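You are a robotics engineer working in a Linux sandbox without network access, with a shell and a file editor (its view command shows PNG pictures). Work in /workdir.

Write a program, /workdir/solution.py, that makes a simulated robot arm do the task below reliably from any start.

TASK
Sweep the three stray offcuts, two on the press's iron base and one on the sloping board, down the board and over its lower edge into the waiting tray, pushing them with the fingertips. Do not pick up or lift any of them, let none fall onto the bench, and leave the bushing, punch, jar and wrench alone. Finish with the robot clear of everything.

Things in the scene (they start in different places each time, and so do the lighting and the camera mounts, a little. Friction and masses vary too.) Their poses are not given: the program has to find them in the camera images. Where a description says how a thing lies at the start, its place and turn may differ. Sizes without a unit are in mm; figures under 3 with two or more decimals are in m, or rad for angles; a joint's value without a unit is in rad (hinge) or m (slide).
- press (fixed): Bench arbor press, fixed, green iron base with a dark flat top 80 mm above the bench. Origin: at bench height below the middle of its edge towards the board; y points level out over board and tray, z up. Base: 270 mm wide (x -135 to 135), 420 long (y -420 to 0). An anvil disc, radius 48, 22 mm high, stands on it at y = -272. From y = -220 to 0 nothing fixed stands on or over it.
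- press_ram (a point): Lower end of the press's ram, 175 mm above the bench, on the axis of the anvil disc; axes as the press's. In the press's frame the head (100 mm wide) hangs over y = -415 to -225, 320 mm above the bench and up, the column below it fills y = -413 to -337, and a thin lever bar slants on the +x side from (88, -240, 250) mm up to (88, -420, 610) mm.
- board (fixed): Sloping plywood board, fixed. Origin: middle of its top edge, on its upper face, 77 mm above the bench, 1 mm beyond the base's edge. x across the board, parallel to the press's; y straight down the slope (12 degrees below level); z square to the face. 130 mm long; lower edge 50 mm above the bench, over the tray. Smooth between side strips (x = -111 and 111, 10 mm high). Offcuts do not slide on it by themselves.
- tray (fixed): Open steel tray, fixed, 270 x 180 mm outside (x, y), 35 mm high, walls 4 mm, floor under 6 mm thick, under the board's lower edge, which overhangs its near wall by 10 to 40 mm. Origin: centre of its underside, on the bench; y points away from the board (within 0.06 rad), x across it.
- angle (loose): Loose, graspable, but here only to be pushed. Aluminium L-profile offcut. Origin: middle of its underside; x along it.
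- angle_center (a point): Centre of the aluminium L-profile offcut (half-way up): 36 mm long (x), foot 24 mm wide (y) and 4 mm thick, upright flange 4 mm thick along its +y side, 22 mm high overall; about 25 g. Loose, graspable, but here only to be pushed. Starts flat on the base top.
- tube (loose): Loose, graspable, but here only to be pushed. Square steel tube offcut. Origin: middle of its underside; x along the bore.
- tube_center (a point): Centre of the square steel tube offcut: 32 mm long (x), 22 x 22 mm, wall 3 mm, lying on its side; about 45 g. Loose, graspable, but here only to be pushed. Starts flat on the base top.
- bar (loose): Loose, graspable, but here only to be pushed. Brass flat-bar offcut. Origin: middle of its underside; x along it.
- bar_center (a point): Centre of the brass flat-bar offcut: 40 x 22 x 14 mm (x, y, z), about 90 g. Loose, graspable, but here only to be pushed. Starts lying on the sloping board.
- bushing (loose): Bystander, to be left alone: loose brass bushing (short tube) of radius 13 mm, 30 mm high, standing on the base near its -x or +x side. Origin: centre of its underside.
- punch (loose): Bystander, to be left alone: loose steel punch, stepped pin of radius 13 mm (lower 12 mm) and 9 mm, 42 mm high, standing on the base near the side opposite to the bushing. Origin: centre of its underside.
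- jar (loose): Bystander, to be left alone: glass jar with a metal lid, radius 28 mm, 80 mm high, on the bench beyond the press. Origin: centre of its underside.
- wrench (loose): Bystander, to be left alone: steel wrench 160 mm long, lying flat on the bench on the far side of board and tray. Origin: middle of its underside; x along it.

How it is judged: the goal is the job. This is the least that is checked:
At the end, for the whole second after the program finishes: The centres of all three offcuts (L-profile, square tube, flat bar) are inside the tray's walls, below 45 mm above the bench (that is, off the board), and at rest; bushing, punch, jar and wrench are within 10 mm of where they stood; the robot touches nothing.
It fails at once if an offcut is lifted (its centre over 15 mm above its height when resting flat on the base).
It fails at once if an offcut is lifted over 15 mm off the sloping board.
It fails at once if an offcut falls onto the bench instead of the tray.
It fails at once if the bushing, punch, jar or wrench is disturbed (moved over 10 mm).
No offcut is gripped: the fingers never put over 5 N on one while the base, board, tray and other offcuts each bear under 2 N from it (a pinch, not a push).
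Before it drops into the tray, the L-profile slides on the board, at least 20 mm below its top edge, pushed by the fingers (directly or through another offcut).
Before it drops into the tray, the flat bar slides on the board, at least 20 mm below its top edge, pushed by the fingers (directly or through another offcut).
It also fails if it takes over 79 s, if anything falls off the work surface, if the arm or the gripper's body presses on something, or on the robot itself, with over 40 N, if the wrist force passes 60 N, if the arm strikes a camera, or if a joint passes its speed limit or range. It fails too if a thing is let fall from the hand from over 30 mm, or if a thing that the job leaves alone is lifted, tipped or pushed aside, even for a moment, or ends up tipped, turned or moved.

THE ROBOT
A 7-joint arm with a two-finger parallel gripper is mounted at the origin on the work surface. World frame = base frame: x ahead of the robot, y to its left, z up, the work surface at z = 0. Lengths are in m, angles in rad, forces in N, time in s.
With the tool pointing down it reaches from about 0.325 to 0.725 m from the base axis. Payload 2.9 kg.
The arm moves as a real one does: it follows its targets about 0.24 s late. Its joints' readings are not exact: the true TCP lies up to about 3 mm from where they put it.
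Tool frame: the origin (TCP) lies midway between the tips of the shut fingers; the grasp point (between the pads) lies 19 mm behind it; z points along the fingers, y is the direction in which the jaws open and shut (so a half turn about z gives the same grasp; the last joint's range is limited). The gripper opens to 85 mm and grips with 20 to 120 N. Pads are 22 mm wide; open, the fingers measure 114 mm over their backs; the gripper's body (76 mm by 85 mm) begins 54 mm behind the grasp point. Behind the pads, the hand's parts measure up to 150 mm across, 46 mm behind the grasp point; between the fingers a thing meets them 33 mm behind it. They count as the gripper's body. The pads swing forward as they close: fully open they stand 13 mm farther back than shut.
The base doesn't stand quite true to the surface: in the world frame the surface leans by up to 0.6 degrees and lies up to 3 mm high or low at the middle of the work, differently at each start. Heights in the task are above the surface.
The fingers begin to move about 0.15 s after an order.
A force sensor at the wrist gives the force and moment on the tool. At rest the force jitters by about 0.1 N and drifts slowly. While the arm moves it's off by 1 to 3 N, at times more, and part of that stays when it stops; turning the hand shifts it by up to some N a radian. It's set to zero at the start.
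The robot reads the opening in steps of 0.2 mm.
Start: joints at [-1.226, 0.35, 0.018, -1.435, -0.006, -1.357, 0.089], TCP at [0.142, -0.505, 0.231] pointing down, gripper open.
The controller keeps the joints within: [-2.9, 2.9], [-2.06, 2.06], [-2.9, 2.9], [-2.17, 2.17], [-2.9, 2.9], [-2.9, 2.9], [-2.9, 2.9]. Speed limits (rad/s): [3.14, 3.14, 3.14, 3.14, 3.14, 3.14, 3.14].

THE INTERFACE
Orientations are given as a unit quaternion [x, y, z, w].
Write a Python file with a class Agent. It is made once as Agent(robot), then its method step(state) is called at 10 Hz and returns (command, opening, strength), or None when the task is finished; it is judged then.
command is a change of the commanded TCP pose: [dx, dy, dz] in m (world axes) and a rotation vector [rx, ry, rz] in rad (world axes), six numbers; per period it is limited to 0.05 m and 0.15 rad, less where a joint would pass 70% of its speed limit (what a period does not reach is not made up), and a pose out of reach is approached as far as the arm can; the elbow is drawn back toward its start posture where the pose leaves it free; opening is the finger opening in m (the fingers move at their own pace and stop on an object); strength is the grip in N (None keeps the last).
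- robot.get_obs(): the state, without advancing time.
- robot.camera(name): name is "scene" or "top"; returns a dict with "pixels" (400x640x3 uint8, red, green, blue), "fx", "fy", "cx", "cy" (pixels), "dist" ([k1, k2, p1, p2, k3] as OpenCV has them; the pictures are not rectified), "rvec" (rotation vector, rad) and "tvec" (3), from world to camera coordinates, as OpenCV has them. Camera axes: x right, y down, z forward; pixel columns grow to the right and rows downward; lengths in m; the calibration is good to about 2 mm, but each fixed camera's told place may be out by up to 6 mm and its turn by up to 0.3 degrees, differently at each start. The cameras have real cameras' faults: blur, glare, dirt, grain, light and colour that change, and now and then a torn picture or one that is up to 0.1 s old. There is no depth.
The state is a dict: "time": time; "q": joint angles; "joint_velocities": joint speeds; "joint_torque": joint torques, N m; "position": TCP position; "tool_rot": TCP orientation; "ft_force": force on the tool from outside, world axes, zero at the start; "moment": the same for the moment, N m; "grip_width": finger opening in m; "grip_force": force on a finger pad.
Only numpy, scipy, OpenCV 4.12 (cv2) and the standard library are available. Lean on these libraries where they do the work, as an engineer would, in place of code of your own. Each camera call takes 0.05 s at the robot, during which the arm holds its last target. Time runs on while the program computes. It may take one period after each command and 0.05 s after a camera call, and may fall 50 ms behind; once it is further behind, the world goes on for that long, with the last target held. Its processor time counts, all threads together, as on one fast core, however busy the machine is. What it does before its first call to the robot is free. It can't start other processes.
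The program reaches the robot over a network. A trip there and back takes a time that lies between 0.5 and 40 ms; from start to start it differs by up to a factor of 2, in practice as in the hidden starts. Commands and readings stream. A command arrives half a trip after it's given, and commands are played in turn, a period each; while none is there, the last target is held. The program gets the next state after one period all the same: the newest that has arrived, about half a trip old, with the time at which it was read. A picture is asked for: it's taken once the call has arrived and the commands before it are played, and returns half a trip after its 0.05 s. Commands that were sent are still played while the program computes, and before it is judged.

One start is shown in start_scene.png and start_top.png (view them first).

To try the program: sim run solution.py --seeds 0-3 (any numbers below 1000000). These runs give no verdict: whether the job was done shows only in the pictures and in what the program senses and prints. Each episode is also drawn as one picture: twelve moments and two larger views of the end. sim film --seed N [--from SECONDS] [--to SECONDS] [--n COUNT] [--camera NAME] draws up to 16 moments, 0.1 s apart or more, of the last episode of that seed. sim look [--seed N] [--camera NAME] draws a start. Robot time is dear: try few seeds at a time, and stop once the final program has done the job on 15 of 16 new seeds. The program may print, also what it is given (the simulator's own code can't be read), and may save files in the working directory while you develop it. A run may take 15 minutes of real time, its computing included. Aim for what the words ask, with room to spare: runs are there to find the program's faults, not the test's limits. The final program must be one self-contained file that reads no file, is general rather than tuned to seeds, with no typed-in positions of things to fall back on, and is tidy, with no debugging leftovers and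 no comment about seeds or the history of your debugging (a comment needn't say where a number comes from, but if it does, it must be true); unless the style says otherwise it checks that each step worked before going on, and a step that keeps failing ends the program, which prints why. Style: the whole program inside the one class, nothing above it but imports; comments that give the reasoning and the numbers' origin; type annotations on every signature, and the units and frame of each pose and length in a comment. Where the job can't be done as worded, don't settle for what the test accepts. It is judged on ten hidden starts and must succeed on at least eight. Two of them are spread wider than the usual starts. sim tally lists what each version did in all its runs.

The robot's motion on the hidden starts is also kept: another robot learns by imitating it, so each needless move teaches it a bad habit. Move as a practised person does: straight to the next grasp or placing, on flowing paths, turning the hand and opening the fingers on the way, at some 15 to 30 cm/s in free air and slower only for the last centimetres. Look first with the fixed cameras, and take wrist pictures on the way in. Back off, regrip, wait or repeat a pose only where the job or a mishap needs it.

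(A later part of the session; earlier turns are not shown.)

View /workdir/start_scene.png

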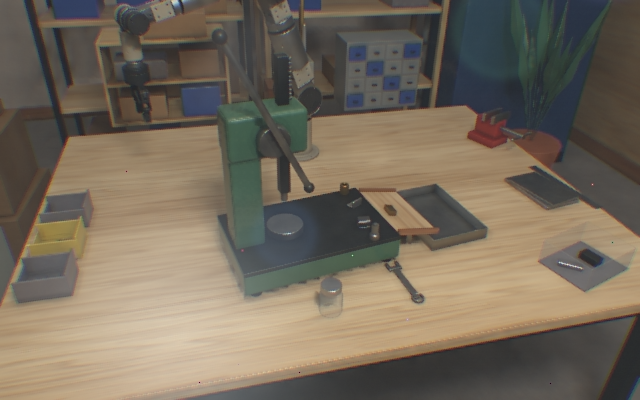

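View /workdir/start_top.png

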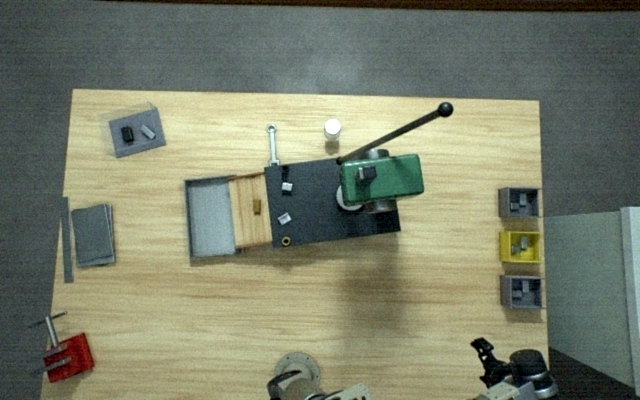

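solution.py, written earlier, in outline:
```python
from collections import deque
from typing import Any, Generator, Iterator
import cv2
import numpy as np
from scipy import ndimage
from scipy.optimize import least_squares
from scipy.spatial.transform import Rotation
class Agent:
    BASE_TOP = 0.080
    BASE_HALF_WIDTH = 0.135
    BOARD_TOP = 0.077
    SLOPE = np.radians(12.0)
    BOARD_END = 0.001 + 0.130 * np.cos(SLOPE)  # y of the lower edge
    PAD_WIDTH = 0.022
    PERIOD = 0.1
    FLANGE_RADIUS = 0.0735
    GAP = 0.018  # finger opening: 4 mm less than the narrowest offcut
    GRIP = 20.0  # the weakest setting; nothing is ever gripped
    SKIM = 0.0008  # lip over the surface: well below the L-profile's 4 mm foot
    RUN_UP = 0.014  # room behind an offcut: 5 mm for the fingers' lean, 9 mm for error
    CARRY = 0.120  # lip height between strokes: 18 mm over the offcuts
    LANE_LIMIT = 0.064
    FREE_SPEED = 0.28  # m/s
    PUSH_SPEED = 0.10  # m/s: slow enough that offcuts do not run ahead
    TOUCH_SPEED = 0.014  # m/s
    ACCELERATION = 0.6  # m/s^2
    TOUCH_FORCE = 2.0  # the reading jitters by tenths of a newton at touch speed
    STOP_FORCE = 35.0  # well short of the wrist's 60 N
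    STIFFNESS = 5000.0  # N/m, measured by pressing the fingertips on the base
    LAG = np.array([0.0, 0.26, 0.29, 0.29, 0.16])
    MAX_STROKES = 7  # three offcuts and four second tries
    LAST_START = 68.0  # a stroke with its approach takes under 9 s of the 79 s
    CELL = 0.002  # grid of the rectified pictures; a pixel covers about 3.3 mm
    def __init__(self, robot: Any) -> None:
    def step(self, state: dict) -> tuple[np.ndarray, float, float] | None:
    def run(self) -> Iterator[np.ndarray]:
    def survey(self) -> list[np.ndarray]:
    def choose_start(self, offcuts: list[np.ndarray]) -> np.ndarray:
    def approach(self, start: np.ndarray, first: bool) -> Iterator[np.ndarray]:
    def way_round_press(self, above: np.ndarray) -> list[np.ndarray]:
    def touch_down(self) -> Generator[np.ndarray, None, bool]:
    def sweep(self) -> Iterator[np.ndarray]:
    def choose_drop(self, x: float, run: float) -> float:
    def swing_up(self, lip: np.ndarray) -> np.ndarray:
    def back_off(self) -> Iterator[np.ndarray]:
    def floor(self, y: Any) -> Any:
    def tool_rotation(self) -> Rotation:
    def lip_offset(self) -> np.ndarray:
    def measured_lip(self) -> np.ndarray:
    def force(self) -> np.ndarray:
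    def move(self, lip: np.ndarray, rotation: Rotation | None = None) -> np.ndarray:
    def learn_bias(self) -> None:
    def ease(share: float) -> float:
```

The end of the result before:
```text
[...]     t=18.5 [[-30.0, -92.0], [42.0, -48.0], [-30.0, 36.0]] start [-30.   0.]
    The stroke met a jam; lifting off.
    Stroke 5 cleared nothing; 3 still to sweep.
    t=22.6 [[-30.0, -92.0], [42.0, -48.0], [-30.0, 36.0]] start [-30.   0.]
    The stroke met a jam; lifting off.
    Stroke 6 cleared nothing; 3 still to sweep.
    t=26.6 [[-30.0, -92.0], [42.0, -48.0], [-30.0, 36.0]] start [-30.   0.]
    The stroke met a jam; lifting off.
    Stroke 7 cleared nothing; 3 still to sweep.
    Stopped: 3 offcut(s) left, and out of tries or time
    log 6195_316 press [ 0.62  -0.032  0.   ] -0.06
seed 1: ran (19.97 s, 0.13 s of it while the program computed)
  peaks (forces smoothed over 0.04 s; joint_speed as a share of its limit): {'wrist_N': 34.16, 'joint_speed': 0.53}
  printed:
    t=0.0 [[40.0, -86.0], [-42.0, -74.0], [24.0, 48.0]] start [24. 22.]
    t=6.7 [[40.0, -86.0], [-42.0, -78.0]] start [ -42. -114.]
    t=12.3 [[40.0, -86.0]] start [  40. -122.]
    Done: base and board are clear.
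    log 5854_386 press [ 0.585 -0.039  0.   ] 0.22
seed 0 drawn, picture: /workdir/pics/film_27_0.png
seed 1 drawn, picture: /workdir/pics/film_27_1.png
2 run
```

```bash
cd /workdir; cat > show.py <<'E'
import pickle,numpy as np,sys
np.set_printoptions(precision=1,suppress=True,linewidth=200,formatter={'float':'{:6.1f}'.format})
from solution import Agent
from scipy.spatial.transform import Rotation as Rot
A=Agent(None); d=pickle.load(open(f'logs/r{sys.argv[1]}.pkl','rb')); A.turn=Rot.from_euler('z',d['yaw'])
for l in d['L']:
    t=l['st']['time']
    if float(sys.argv[2])<t<float(sys.argv[3]): print('%.1f %-5s'%(t,l['ph']),l['lip']*1e3,l['m']*1e3,'clr %5.1f'%((l['m'][2]-A.floor(l['m'][1])-l['rise'])*1e3),'b',l['bias']*1e3,'F',l['f'],'rise %.1f'%(l['rise']*1e3),'rot',(A.tool_rotation().inv()*Rot.from_quat(l['st']['tool_rot'])).as_rotvec(degrees=True))
E
python3 show.py 6195_316 2.5 5.5; python3 show.py 5854_386 3 13
```

View /workdir/pics/film_27_1.png

```text
2.5 app   [ -74.0  -31.7  147.2] [-140.5  -94.1  166.5] clr  86.5 b [  -0.4   -0.5    4.6] F [  -1.3   -0.4   -0.1] rise 0.0 rot [   0.2   -0.0   -0.5]
2.6 app   [ -54.7  -13.6  141.4] [-120.5  -74.6  161.3] clr  81.3 b [  -0.4   -0.5    4.7] F [   0.4   -0.2   -0.5] rise 0.0 rot [   0.3    0.1   -0.3]
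2.7 app   [ -39.5   -0.3  132.2] [-101.2  -55.5  155.8] clr  75.8 b [  -0.4   -0.5    4.8] F [   0.9    1.1   -1.7] rise 0.0 rot [   0.3    0.2   -0.1]
2.8 app   [ -32.0    4.2  118.5] [ -81.8  -36.7  150.1] clr  70.1 b [  -0.4   -0.5    4.8] F [   0.4   -0.2   -0.0] rise 0.0 rot [   0.3    0.2   -0.1]
2.9 app   [ -30.2    3.7  107.3] [ -63.8  -19.4  143.2] clr  63.2 b [  -0.4   -0.4    4.9] F [   1.7    0.9   -0.3] rise 0.0 rot [   0.4    0.2   -0.1]
3.0 app   [ -30.0    2.3   99.7] [ -49.8   -5.4  133.7] clr  53.7 b [  -0.5   -0.3    4.9] F [   1.0    0.1    0.7] rise 0.0 rot [   0.4    0.2   -0.2]
3.1 app   [ -30.0    1.2   94.6] [ -42.0    3.2  122.6] clr  43.3 b [  -0.7    0.1    4.9] F [   0.6    0.4   -0.3] rise 0.0 rot [   0.1    0.2   -0.3]
3.2 app   [ -30.0    0.5   91.2] [ -36.7    4.9  112.2] clr  33.3 b [  -1.6    0.7    4.8] F [   1.0   -0.2   -0.2] rise 0.0 rot [   0.1    0.2   -0.2]
3.3 app   [ -30.0    0.0   89.0] [ -33.7    3.6  103.6] clr  24.3 b [  -2.3    0.8    4.8] F [   0.6   -0.6   -0.8] rise 0.0 rot [   0.0    0.3   -0.1]
3.4 touch [ -30.0    0.0   87.6] [ -31.6    1.4   97.3] clr  17.5 b [  -2.3    0.5    4.8] F [   0.3   -0.2   -0.2] rise 0.0 rot [   0.0    0.4    0.0]
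3.5 touch [ -30.0    0.0   86.2] [ -30.0   -0.6   92.9] clr  12.9 b [  -2.0   -0.0    4.8] F [   0.4   -0.1   -0.9] rise 0.0 rot [   0.0    0.5    0.0]
3.6 touch [ -30.0    0.0   84.8] [ -29.4   -1.0   89.5] clr   9.5 b [  -1.8   -0.3    4.7] F [  -0.3   -0.1   -0.4] rise 0.0 rot [  -0.0    0.4    0.1]
3.7 touch [ -30.0    0.0   83.4] [ -29.2   -0.8   87.1] clr   7.1 b [  -1.7   -0.3    4.4] F [   0.0   -0.0    0.5] rise 0.0 rot [  -0.0    0.4    0.1]
3.8 touch [ -30.0    0.0   82.0] [ -29.3   -0.3   85.3] clr   5.3 b [  -1.6   -0.3    4.1] F [   0.3    0.2    0.5] rise 0.0 rot [  -0.1    0.3    0.1]
3.9 touch [ -30.0    0.0   80.6] [ -29.4   -0.0   83.8] clr   3.8 b [  -1.5   -0.2    3.8] F [  -0.2    0.4    0.2] rise 0.0 rot [  -0.1    0.3    0.1]
4.0 touch [ -30.0    0.0   79.2] [ -29.6    0.2   82.5] clr   2.5 b [  -1.4   -0.2    3.5] F [   0.1    0.2    0.5] rise 0.0 rot [  -0.1    0.3    0.1]
4.1 sweep [ -30.0    2.9   81.5] [ -29.7    0.2   81.4] clr   0.0 b [  -1.4   -0.2    3.5] F [  -0.4    0.4    3.4] rise 1.4 rot [  -0.1    0.3    0.1]
4.2 sweep [ -30.0   11.4   79.9] [ -29.7    0.2   81.3] clr  -0.0 b [  -1.4   -0.2    3.5] F [  -0.5    0.7    5.9] rise 1.4 rot [  -0.1    0.3    0.1]
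4.3 sweep [ -30.0   21.1   77.8] [ -29.7    0.3   81.4] clr   0.0 b [  -1.4   -0.2    3.5] F [  -0.1   -1.0    4.5] rise 1.4 rot [  -0.1    0.4    0.1]
4.4 sweep [ -30.0   30.6   75.1] [ -29.6    0.2   81.3] clr  -0.0 b [  -1.4   -0.2    3.5] F [  -0.8   -0.4    7.3] rise 1.4 rot [  -0.1    0.4    0.1]
4.5 sweep [ -30.0   39.9   71.6] [ -29.6    0.3   81.2] clr  -0.1 b [  -1.4   -0.2    3.5] F [  -2.1   -2.0    9.8] rise 1.4 rot [  -0.1    0.7    0.1]
4.6 sweep [ -30.0   49.5   69.9] [ -29.6    0.6   81.2] clr  -0.0 b [  -1.4   -0.2    3.5] F [  -5.7  -10.6   14.1] rise 1.4 rot [  -0.2    1.4    0.3]
4.7 sweep [ -30.0   59.3   68.9] [ -29.6    1.0   81.1] clr  -0.0 b [  -1.4   -0.2    3.5] F [  -8.4  -21.1   22.0] rise 1.4 rot [  -0.3    1.9    0.7]
4.8 sweep [ -29.4    1.7   83.7] [ -29.4    1.7   81.0] clr   0.0 b [  -1.4   -0.2    3.5] F [ -10.8  -28.1   28.4] rise 1.4 rot [  -0.4    2.5    1.2]
4.9 sweep [ -29.4    1.7   91.5] [ -28.0    6.7   81.1] clr   1.1 b [  -1.4   -0.2    3.5] F [  -9.3  -28.0   30.7] rise 1.4 rot [  -0.3    2.7    1.3]
5.0 sweep [ -29.4    1.7  104.7] [ -27.0   12.7   79.9] clr   1.2 b [  -1.4   -0.2    3.5] F [  -1.2   -9.6   18.5] rise 1.4 rot [  -0.1    2.0    1.2]
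5.1 sweep [ -29.4    1.9  123.0] [ -27.0   12.6   80.1] clr   1.4 b [  -1.4   -0.2    3.5] F [   0.0   -1.7    6.7] rise 1.4 rot [  -0.1    1.1    0.8]
5.2 sweep [ -29.4   19.0  135.0] [ -29.5   15.2   82.2] clr   4.1 b [  -1.4   -0.2    3.5] F [   0.4   -0.4   -1.3] rise 1.4 rot [  -0.5    0.2    0.3]
5.3 sweep [ -29.4   45.2  135.0] [ -29.6   16.1   95.6] clr  17.7 b [  -1.4   -0.2    3.5] F [   0.1   -0.1    0.1] rise 1.4 rot [  -0.4    0.3   -0.1]
5.4 sweep [ -29.4   71.4  135.0] [ -28.7   17.7  111.2] clr  33.6 b [  -1.4   -0.2    3.5] F [  -0.2   -0.3    0.8] rise 1.4 rot [  -0.2    0.3    0.1]
3.1 app   [  23.9   25.8  102.4] [ -12.6    7.3  138.7] clr  60.3 b [  -0.6   -1.4    7.0] F [   0.1    0.3    0.1] rise 0.0 rot [  -0.1    0.6    0.0]
3.2 app   [  24.0   24.3   94.9] [   4.0   21.8  129.1] clr  53.7 b [  -0.7   -1.3    7.0] F [   1.2    0.3    0.1] rise 0.0 rot [  -0.0    0.5   -0.4]
3.3 app   [  24.0   23.2   89.9] [  12.8   28.2  117.9] clr  44.3 b [  -1.1   -1.0    6.9] F [   0.3    1.2    0.3] rise 0.0 rot [  -0.2    0.5   -0.6]
3.4 app   [  24.0   22.5   86.5] [  18.2   27.5  107.6] clr  33.8 b [  -2.0   -0.8    6.9] F [   0.2   -0.1    0.7] rise 0.0 rot [  -0.3    0.6   -0.4]
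3.5 app   [  24.0   22.0   84.3] [  21.0   25.3   99.2] clr  24.5 b [  -2.5   -1.0    7.0] F [  -0.2   -0.0    0.2] rise 0.0 rot [  -0.3    0.6   -0.3]
3.6 touch [  24.0   22.0   82.9] [  22.7   22.6   93.0] clr  17.8 b [  -2.3   -1.5    7.0] F [  -0.2    0.2    0.1] rise 0.0 rot [  -0.3    0.7   -0.2]
3.7 touch [  24.0   22.0   81.5] [  24.0   20.2   88.8] clr  13.1 b [  -1.9   -2.2    7.1] F [  -0.1   -0.6    0.5] rise 0.0 rot [  -0.3    0.9   -0.2]
3.8 touch [  24.0   22.0   80.1] [  24.5   19.6   85.5] clr   9.6 b [  -1.6   -2.7    7.1] F [   0.4    0.4    0.5] rise 0.0 rot [  -0.3    0.8   -0.1]
3.9 touch [  24.0   22.0   78.7] [  24.6   19.4   83.1] clr   7.2 b [  -1.4   -3.1    6.9] F [  -0.2   -0.2    0.4] rise 0.0 rot [  -0.4    0.7   -0.0]
4.0 touch [  24.0   22.0   77.3] [  24.6   19.8   81.2] clr   5.4 b [  -1.2   -3.4    6.7] F [  -0.4    0.0    0.3] rise 0.0 rot [  -0.4    0.7   -0.0]
4.1 touch [  24.0   22.0   75.9] [  24.6   20.9   79.6] clr   4.0 b [  -1.1   -3.4    6.5] F [   0.1    0.2   -0.1] rise 0.0 rot [  -0.3    0.7   -0.1]
4.2 touch [  24.0   22.0   74.5] [  24.7   21.9   78.2] clr   2.8 b [  -1.0   -3.2    6.3] F [  -0.0   -0.2    0.1] rise 0.0 rot [  -0.3    0.6   -0.1]
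4.3 touch [  24.0   22.0   73.1] [  24.7   22.5   76.9] clr   1.6 b [  -0.9   -3.0    6.1] F [   0.2    0.1    0.1] rise 0.0 rot [  -0.3    0.6   -0.1]
4.4 touch [  24.0   22.0   71.7] [  24.6   22.8   75.6] clr   0.5 b [  -0.9   -2.8    6.0] F [  -0.1    0.0    0.3] rise 0.0 rot [  -0.3    0.6   -0.1]
4.5 touch [  24.0   22.0   70.3] [  24.4   22.8   74.4] clr  -0.8 b [  -0.8   -2.7    5.9] F [  -0.0    0.1    0.1] rise 0.0 rot [  -0.3    0.6   -0.2]
4.6 touch [  24.0   22.0   68.9] [  24.3   22.6   73.1] clr  -2.1 b [  -0.8   -2.6    5.9] F [   0.1   -0.2   -0.0] rise 0.0 rot [  -0.3    0.6   -0.1]
4.7 touch [  24.0   22.0   67.5] [  24.2   22.5   71.8] clr  -3.4 b [  -0.8   -2.5    5.8] F [   0.2   -0.4   -0.3] rise 0.0 rot [  -0.3    0.6   -0.1]
4.8 sweep [  24.0   24.9   71.8] [  24.2   22.5   71.6] clr   0.1 b [  -0.8   -2.5    5.8] F [  -0.2    0.1    5.2] rise -3.7 rot [  -0.4    0.7   -0.2]
4.9 sweep [  24.0   32.9   69.1] [  24.2   22.5   71.5] clr   0.0 b [  -0.8   -2.5    5.8] F [  -1.8    0.2    9.6] rise -3.7 rot [  -0.4    0.8   -0.2]
5.0 sweep [  24.0   42.2   65.6] [  24.2   22.5   71.6] clr   0.1 b [  -0.8   -2.5    5.8] F [  -0.1   -0.5    5.9] rise -3.7 rot [  -0.3    0.8   -0.1]
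5.1 sweep [  24.0   51.9   63.6] [  24.2   22.5   71.6] clr   0.1 b [  -0.8   -2.5    5.8] F [   0.3   -0.1    5.9] rise -3.7 rot [  -0.3    0.7   -0.1]
5.2 sweep [  24.0   61.7   61.5] [  24.1   23.2   71.5] clr   0.2 b [  -0.8   -2.5    5.8] F [   0.8   -2.2    3.6] rise -3.7 rot [  -0.2    1.0   -0.1]
5.3 sweep [  24.0   71.4   59.4] [  24.5   32.0   69.6] clr   1.4 b [  -0.8   -2.5    5.8] F [  -0.1   -2.9    3.6] rise -3.7 rot [  -0.3    1.0    0.1]
5.4 sweep [  24.0   81.2   57.2] [  25.3   41.9   67.5] clr   3.2 b [  -0.8   -2.5    5.8] F [   0.2   -3.3    4.0] rise -3.7 rot [  -0.2    1.2   -0.3]
5.5 sweep [  24.0   90.9   55.2] [  25.6   51.8   65.4] clr   3.2 b [  -0.8   -2.5    5.8] F [   0.9   -3.3    5.1] rise -3.7 rot [  -0.2    1.2   -0.4]
5.6 sweep [  24.0  100.6   53.2] [  25.7   61.4   63.4] clr   3.2 b [  -0.8   -2.5    5.8] F [   1.0   -3.1    5.2] rise -3.7 rot [  -0.2    1.3   -0.4]
5.7 sweep [  24.0  110.4   51.1] [  25.9   71.0   61.4] clr   3.2 b [  -0.8   -2.5    5.8] F [   0.7   -3.8    5.1] rise -3.7 rot [  -0.2    1.3   -0.4]
5.8 sweep [  24.0  120.1   49.1] [  26.0   80.6   59.3] clr   3.2 b [  -0.8   -2.5    5.8] F [   0.9   -3.5    5.3] rise -3.7 rot [  -0.1    1.3   -0.4]
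5.9 sweep [  24.0  129.9   47.0] [  26.1   90.3   57.3] clr   3.2 b [  -0.8   -2.5    5.8] F [   0.7   -3.7    5.2] rise -3.7 rot [  -0.1    1.3   -0.4]
6.0 sweep [  24.0  140.7   46.2] [  26.1  100.1   55.2] clr   3.2 b [  -0.8   -2.5    5.8] F [   0.1   -4.4    5.8] rise -3.7 rot [  -0.1    1.3   -0.4]
6.1 sweep [  24.0  155.6   51.9] [  26.2  109.9   53.2] clr   3.3 b [  -0.8   -2.5    5.8] F [   1.1   -3.3    5.6] rise -3.7 rot [  -0.1    1.2   -0.4]
6.2 sweep [  24.0  160.0   73.0] [  26.0  121.6   50.7] clr   3.3 b [  -0.8   -2.5    5.8] F [   1.3   -1.7    3.1] rise -3.7 rot [  -0.2    1.0   -0.3]
6.3 sweep [  24.0  160.0   93.8] [  26.4  141.5   48.1] clr   4.9 b [  -0.8   -2.5    5.8] F [   0.4    3.9   -1.3] rise -3.7 rot [  -0.0    0.2   -0.4]
6.4 sweep [  24.0  160.0  108.6] [  21.6  158.7   49.8] clr  10.3 b [  -0.8   -2.5    5.8] F [  -1.4    3.9   -2.4] rise -3.7 rot [  -0.7    0.3   -1.3]
6.5 sweep [  24.0  160.0  117.5] [  22.1  159.2   64.5] clr  25.1 b [  -0.8   -2.5    5.8] F [   0.5   -0.6   -0.6] rise -3.7 rot [  -0.8    0.5   -0.8]
6.6 sweep [  24.0  160.0  120.4] [  22.7  160.5   80.6] clr  41.4 b [  -0.8   -2.5    5.8] F [  -0.3   -0.1   -0.1] rise -3.7 rot [  -0.7    0.5   -0.6]
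6.7 app   [  23.3  157.4  120.5] [  22.9  162.4   94.7] clr  55.9 b [  -1.4   -1.8    5.7] F [  -0.8   -0.9    0.8] rise -3.7 rot [  -0.7    0.5   -0.6]
7.0 app   [  21.4  149.5  120.9] [  23.7  161.7  115.4] clr  76.6 b [  -1.4   -1.5    5.9] F [  -0.4    0.1    0.2] rise -3.7 rot [  -0.4    0.6   -0.4]
7.0 app   [  18.1  136.4  121.6] [  23.7  161.1  117.8] clr  78.8 b [  -1.4   -1.2    5.9] F [   0.4    0.1   -0.3] rise -3.7 rot [  -0.4    0.6   -0.4]
7.2 app   [  13.5  118.1  122.5] [  23.4  157.8  119.5] clr  79.8 b [  -1.3   -1.1    5.7] F [  -0.4    1.4   -0.2] rise -3.7 rot [  -0.3    0.6   -0.4]
7.2 app   [   7.6   94.6  123.7] [  23.2  149.2  122.3] clr  80.8 b [  -0.7   -1.2    6.2] F [   0.3    0.4    0.1] rise -3.7 rot [  -0.2    0.6   -0.3]
7.3 app   [   1.1   68.9  125.1] [  20.1  136.5  122.9] clr  78.7 b [  -0.3   -1.2    6.6] F [  -1.1    0.1    0.2] rise -3.7 rot [  -0.2    0.6   -0.2]
7.5 app   [  -5.4   43.1  126.4] [  15.4  119.1  123.2] clr  75.3 b [  -0.1   -1.3    6.6] F [   0.4    0.5    1.0] rise -3.7 rot [  -0.3    0.6   -0.2]
7.5 app   [ -11.8   17.4  127.7] [  10.0   97.9  124.1] clr  71.7 b [   0.2   -1.3    6.7] F [  -0.6   -0.5   -0.0] rise -3.7 rot [  -0.3    0.6   -0.1]
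7.7 app   [ -18.3   -8.4  129.0] [   4.0   74.4  125.2] clr  67.7 b [   0.4   -1.3    6.8] F [  -0.6   -0.7    0.2] rise -3.7 rot [  -0.3    0.6   -0.1]
7.8 app   [ -24.8  -34.1  130.3] [  -2.4   49.6  126.3] clr  63.6 b [   0.6   -1.3    6.8] F [  -0.7   -1.1    1.1] rise -3.7 rot [  -0.3    0.6   -0.1]
7.8 app   [ -31.3  -59.8  131.6] [  -8.9   24.4  127.6] clr  56.5 b [   0.8   -1.4    6.9] F [  -1.1    1.0   -0.3] rise -3.7 rot [  -0.3    0.6   -0.1]
8.0 app   [ -37.3  -84.3  130.6] [ -15.6   -1.1  128.8] clr  52.5 b [   0.9   -1.4    6.9] F [   1.1    0.5    0.8] rise -3.7 rot [  -0.3    0.6   -0.1]
8.1 app   [ -40.8 -100.8  120.0] [ -22.5  -26.6  129.8] clr  53.5 b [   0.9   -1.4    6.9] F [  -0.9    1.2   -0.9] rise -3.7 rot [  -0.3    0.6   -0.1]
8.2 app   [ -41.9 -107.8  107.0] [ -30.5  -51.5  129.9] clr  53.7 b [   0.4   -1.4    6.6] F [   0.6   -1.0    0.1] rise -3.7 rot [  -0.4    0.6   -0.0]
8.2 app   [ -42.0 -110.4   97.1] [ -38.7  -75.8  129.2] clr  52.9 b [  -0.7   -1.4    6.9] F [  -1.8    0.2    0.9] rise -3.7 rot [  -0.5    0.6    0.3]
8.3 app   [ -42.0 -111.9   90.2] [ -44.6  -97.3  123.4] clr  47.2 b [  -1.8   -1.6    7.0] F [  -1.5   -1.4    0.5] rise -3.7 rot [  -0.5    0.9    0.8]
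8.4 app   [ -42.0 -112.9   85.5] [ -42.4 -104.4  113.4] clr  37.1 b [  -1.5   -1.7    7.1] F [   1.4    1.7   -1.0] rise -3.7 rot [  -0.2    0.7    0.4]
8.6 app   [ -42.0 -113.6   82.3] [ -39.7 -106.6  103.6] clr  27.3 b [  -0.7   -1.2    7.2] F [  -0.1    0.5   -0.1] rise -3.7 rot [  -0.1    0.6   -0.1]
8.7 app   [ -42.0 -114.0   80.3] [ -39.8 -108.9   94.7] clr  18.4 b [  -0.2   -0.5    7.2] F [  -0.2    0.2   -0.3] rise -3.7 rot [  -0.2    0.6   -0.2]
8.8 touch [ -42.0 -114.0   78.9] [ -40.7 -111.3   88.3] clr  12.0 b [  -0.2   -0.4    7.2] F [   0.3    0.0   -0.2] rise -3.7 rot [  -0.2    0.6   -0.2]
8.8 touch [ -42.0 -114.0   77.5] [ -41.6 -113.2   83.8] clr   7.6 b [  -0.4   -0.6    7.2] F [  -0.2   -0.4    0.2] rise -3.7 rot [  -0.3    0.6   -0.2]
8.9 touch [ -42.0 -114.0   76.1] [ -42.5 -114.8   80.8] clr   4.5 b [  -0.5   -1.1    7.0] F [  -0.5    0.2   -0.3] rise -3.7 rot [  -0.3    0.6   -0.1]
9.1 sweep [ -42.0 -111.1   79.7] [ -43.0 -115.8   78.7] clr   0.0 b [  -0.5   -1.1    7.0] F [  -1.0    3.1    7.1] rise -1.3 rot [  -0.3    0.6   -0.0]
9.2 sweep [ -42.0 -102.7   80.1] [ -42.9 -115.8   78.6] clr  -0.1 b [  -0.5   -1.1    7.0] F [  -3.3    1.3   10.7] rise -1.3 rot [  -0.3    0.7   -0.1]
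9.2 sweep [ -42.0  -92.8   80.5] [ -42.9 -115.7   78.6] clr  -0.1 b [  -0.5   -1.1    7.0] F [  -2.2    0.6   11.3] rise -1.3 rot [  -0.3    0.7   -0.1]
9.3 sweep [ -42.0  -83.0   81.1] [ -43.0 -115.7   78.6] clr  -0.1 b [  -0.5   -1.1    7.0] F [  -0.3    0.4   13.8] rise -1.3 rot [  -0.3    0.9    0.1]
9.4 sweep [ -42.0  -73.1   81.1] [ -43.6 -115.1   78.8] clr   0.1 b [  -0.5   -1.1    7.0] F [   5.0   -5.0    6.6] rise -1.3 rot [  -0.3    1.4    0.7]
9.6 sweep [ -42.0  -63.3   81.2] [ -45.4 -109.0   78.8] clr   0.1 b [  -0.5   -1.1    7.0] F [   2.4   -6.1    7.1] rise -1.3 rot [  -0.5    1.4    1.0]
9.7 sweep [ -42.0  -53.5   81.1] [ -45.8 -100.2   78.8] clr   0.1 b [  -0.5   -1.1    7.0] F [   1.6   -6.8    6.4] rise -1.3 rot [  -0.5    1.4    1.0]
9.8 sweep [ -42.0  -43.6   81.2] [ -45.8  -90.6   78.8] clr   0.2 b [  -0.5   -1.1    7.0] F [   1.4   -6.0    6.7] rise -1.3 rot [  -0.6    1.4    1.1]
9.8 sweep [ -42.0  -33.8   81.2] [ -45.8  -80.7   78.9] clr   0.2 b [  -0.5   -1.1    7.0] F [   1.3   -6.1    6.3] rise -1.3 rot [  -0.6    1.4    1.2]
9.9 sweep [ -42.0  -23.9   81.1] [ -45.7  -70.9   78.9] clr   0.2 b [  -0.5   -1.1    7.0] F [   1.2   -5.9    5.5] rise -1.3 rot [  -0.6    1.4    1.2]
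10.1 sweep [ -42.0  -14.1   81.1] [ -45.6  -61.0   78.9] clr   0.2 b [  -0.5   -1.1    7.0] F [   2.1   -5.6    6.6] rise -1.3 rot [  -0.6    1.3    1.2]
10.2 sweep [ -42.0   -4.3   81.1] [ -45.3  -51.3   78.9] clr   0.2 b [  -0.5   -1.1    7.0] F [   1.3   -6.2    6.9] rise -1.3 rot [  -0.6    1.3    1.2]
10.2 sweep [ -42.0    5.5   80.0] [ -45.1  -41.5   78.9] clr   0.2 b [  -0.5   -1.1    7.0] F [   1.4   -6.0    6.6] rise -1.3 rot [  -0.6    1.4    1.2]
10.3 sweep [ -42.0   15.1   77.9] [ -44.7  -31.7   78.9] clr   0.2 b [  -0.5   -1.1    7.0] F [   1.5   -6.5    6.5] rise -1.3 rot [  -0.5    1.4    1.0]
10.4 sweep [ -42.0   24.7   76.0] [ -44.3  -22.5   78.9] clr   0.2 b [  -0.5   -1.1    7.0] F [   1.4   -7.2    8.4] rise -1.3 rot [  -0.5    1.4    0.8]
10.6 sweep [ -42.0   33.9   72.7] [ -44.2  -14.4   78.8] clr   0.2 b [  -0.5   -1.1    7.0] F [   2.2  -10.3    9.5] rise -1.3 rot [  -0.5    1.6    0.8]
10.7 sweep [ -42.0   43.1   69.7] [ -44.3   -7.5   78.8] clr   0.1 b [  -0.5   -1.1    7.0] F [   3.0  -13.6   13.4] rise -1.3 rot [  -0.5    1.8    0.7]
10.8 sweep [ -42.0   52.7   68.4] [ -44.3   -2.0   78.7] clr   0.0 b [  -0.5   -1.1    7.0] F [   4.4  -18.3   18.4] rise -1.3 rot [  -0.4    2.1    0.7]
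10.8 sweep [ -42.0   62.3   67.5] [ -44.4    2.6   78.6] clr   0.5 b [  -0.5   -1.1    7.0] F [   5.3  -23.7   25.0] rise -1.3 rot [  -0.4    2.5    0.9]
10.9 sweep [ -42.0   72.0   66.0] [ -44.1   15.0   75.7] clr   0.2 b [  -0.5   -1.1    7.0] F [   2.3   -9.4   19.1] rise -1.3 rot [  -0.4    2.3    1.5]
11.1 sweep [ -42.0   81.6   63.5] [ -43.3   34.2   69.7] clr  -0.1 b [  -0.5   -1.1    7.0] F [   3.0    3.2    0.9] rise -1.3 rot [  -0.3    1.2    1.0]
11.2 sweep [ -42.0   91.2   61.0] [ -42.1   55.2   66.1] clr   2.2 b [  -0.5   -1.1    7.0] F [   1.0   -3.1    1.4] rise -1.3 rot [  -0.3    0.8    0.0]
11.2 sweep [ -42.0  100.8   58.6] [ -41.8   67.0   64.2] clr   2.7 b [  -0.5   -1.1    7.0] F [   0.6    0.1    0.6] rise -1.3 rot [  -0.3    0.7   -0.1]
11.3 sweep [ -42.0  110.5   56.2] [ -42.3   75.7   62.7] clr   3.1 b [  -0.5   -1.1    7.0] F [   0.3    0.7    0.3] rise -1.3 rot [  -0.3    0.7   -0.0]
11.4 sweep [ -42.0  120.1   53.8] [ -42.3   85.5   61.3] clr   3.7 b [  -0.5   -1.1    7.0] F [   0.0   -0.6    0.1] rise -1.3 rot [  -0.2    0.6    0.0]
11.6 sweep [ -42.0  129.7   51.5] [ -42.2   95.7   58.8] clr   3.5 b [  -0.5   -1.1    7.0] F [  -0.3   -0.5    0.8] rise -1.3 rot [  -0.2    0.6   -0.1]
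11.7 sweep [ -42.0  140.3   50.3] [ -42.3  105.7   56.2] clr   2.9 b [  -0.5   -1.1    7.0] F [  -0.3   -0.7    0.3] rise -1.3 rot [  -0.3    0.6   -0.1]
11.8 sweep [ -42.0  155.0   55.1] [ -42.4  115.5   53.6] clr   2.5 b [  -0.5   -1.1    7.0] F [   0.0   -0.5    0.4] rise -1.3 rot [  -0.3    0.6   -0.1]
11.8 sweep [ -42.0  160.0   75.4] [ -42.3  125.5   51.6] clr   2.6 b [  -0.5   -1.1    7.0] F [  -0.8   -0.2    0.8] rise -1.3 rot [  -0.3    0.6   -0.1]
11.9 sweep [ -42.0  160.0   95.5] [ -42.4  136.3   51.2] clr   4.5 b [  -0.5   -1.1    7.0] F [   0.9   -0.2    0.9] rise -1.3 rot [  -0.3    0.6   -0.1]
12.1 sweep [ -42.0  160.0  109.9] [ -46.5  146.7   53.8] clr   9.2 b [  -0.5   -1.1    7.0] F [   0.1   -0.2   -1.6] rise -1.3 rot [  -1.0    0.8   -0.5]
12.2 sweep [ -42.0  160.0  118.4] [ -45.0  154.2   67.5] clr  24.6 b [  -0.5   -1.1    7.0] F [   0.2    0.5   -0.4] rise -1.3 rot [  -0.8    0.8   -0.6]
12.2 sweep [ -42.0  160.0  121.2] [ -44.6  157.0   82.7] clr  40.4 b [  -0.5   -1.1    7.0] F [  -0.3    0.7    0.4] rise -1.3 rot [  -0.8    0.8   -0.5]
12.3 app   [ -41.2  157.3  121.3] [ -44.4  158.5   96.1] clr  54.1 b [  -1.2   -1.8    6.9] F [   0.4   -0.0   -0.2] rise -1.3 rot [  -0.7    0.8   -0.4]
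12.6 app   [ -38.7  149.2  121.7] [ -43.1  159.3  115.0] clr  73.2 b [  -1.3   -1.9    7.0] F [  -0.2    0.3    0.6] rise -1.3 rot [  -0.5    0.7   -0.3]
12.7 app   [ -34.7  135.8  122.3] [ -42.4  159.4  117.5] clr  75.6 b [  -1.3   -1.7    6.8] F [  -0.5    0.4    0.9] rise -1.3 rot [  -0.4    0.6   -0.3]
12.8 app   [ -29.0  117.0  123.2] [ -40.8  156.6  119.1] clr  76.7 b [  -1.2   -1.6    6.3] F [  -0.3    0.2    0.1] rise -1.3 rot [  -0.3    0.6   -0.4]
12.9 app   [ -21.7   92.9  124.3] [ -37.7  150.0  121.6] clr  77.8 b [  -1.0   -1.6    6.5] F [   0.9    0.7    0.2] rise -1.3 rot [  -0.1    0.5   -0.4]
```

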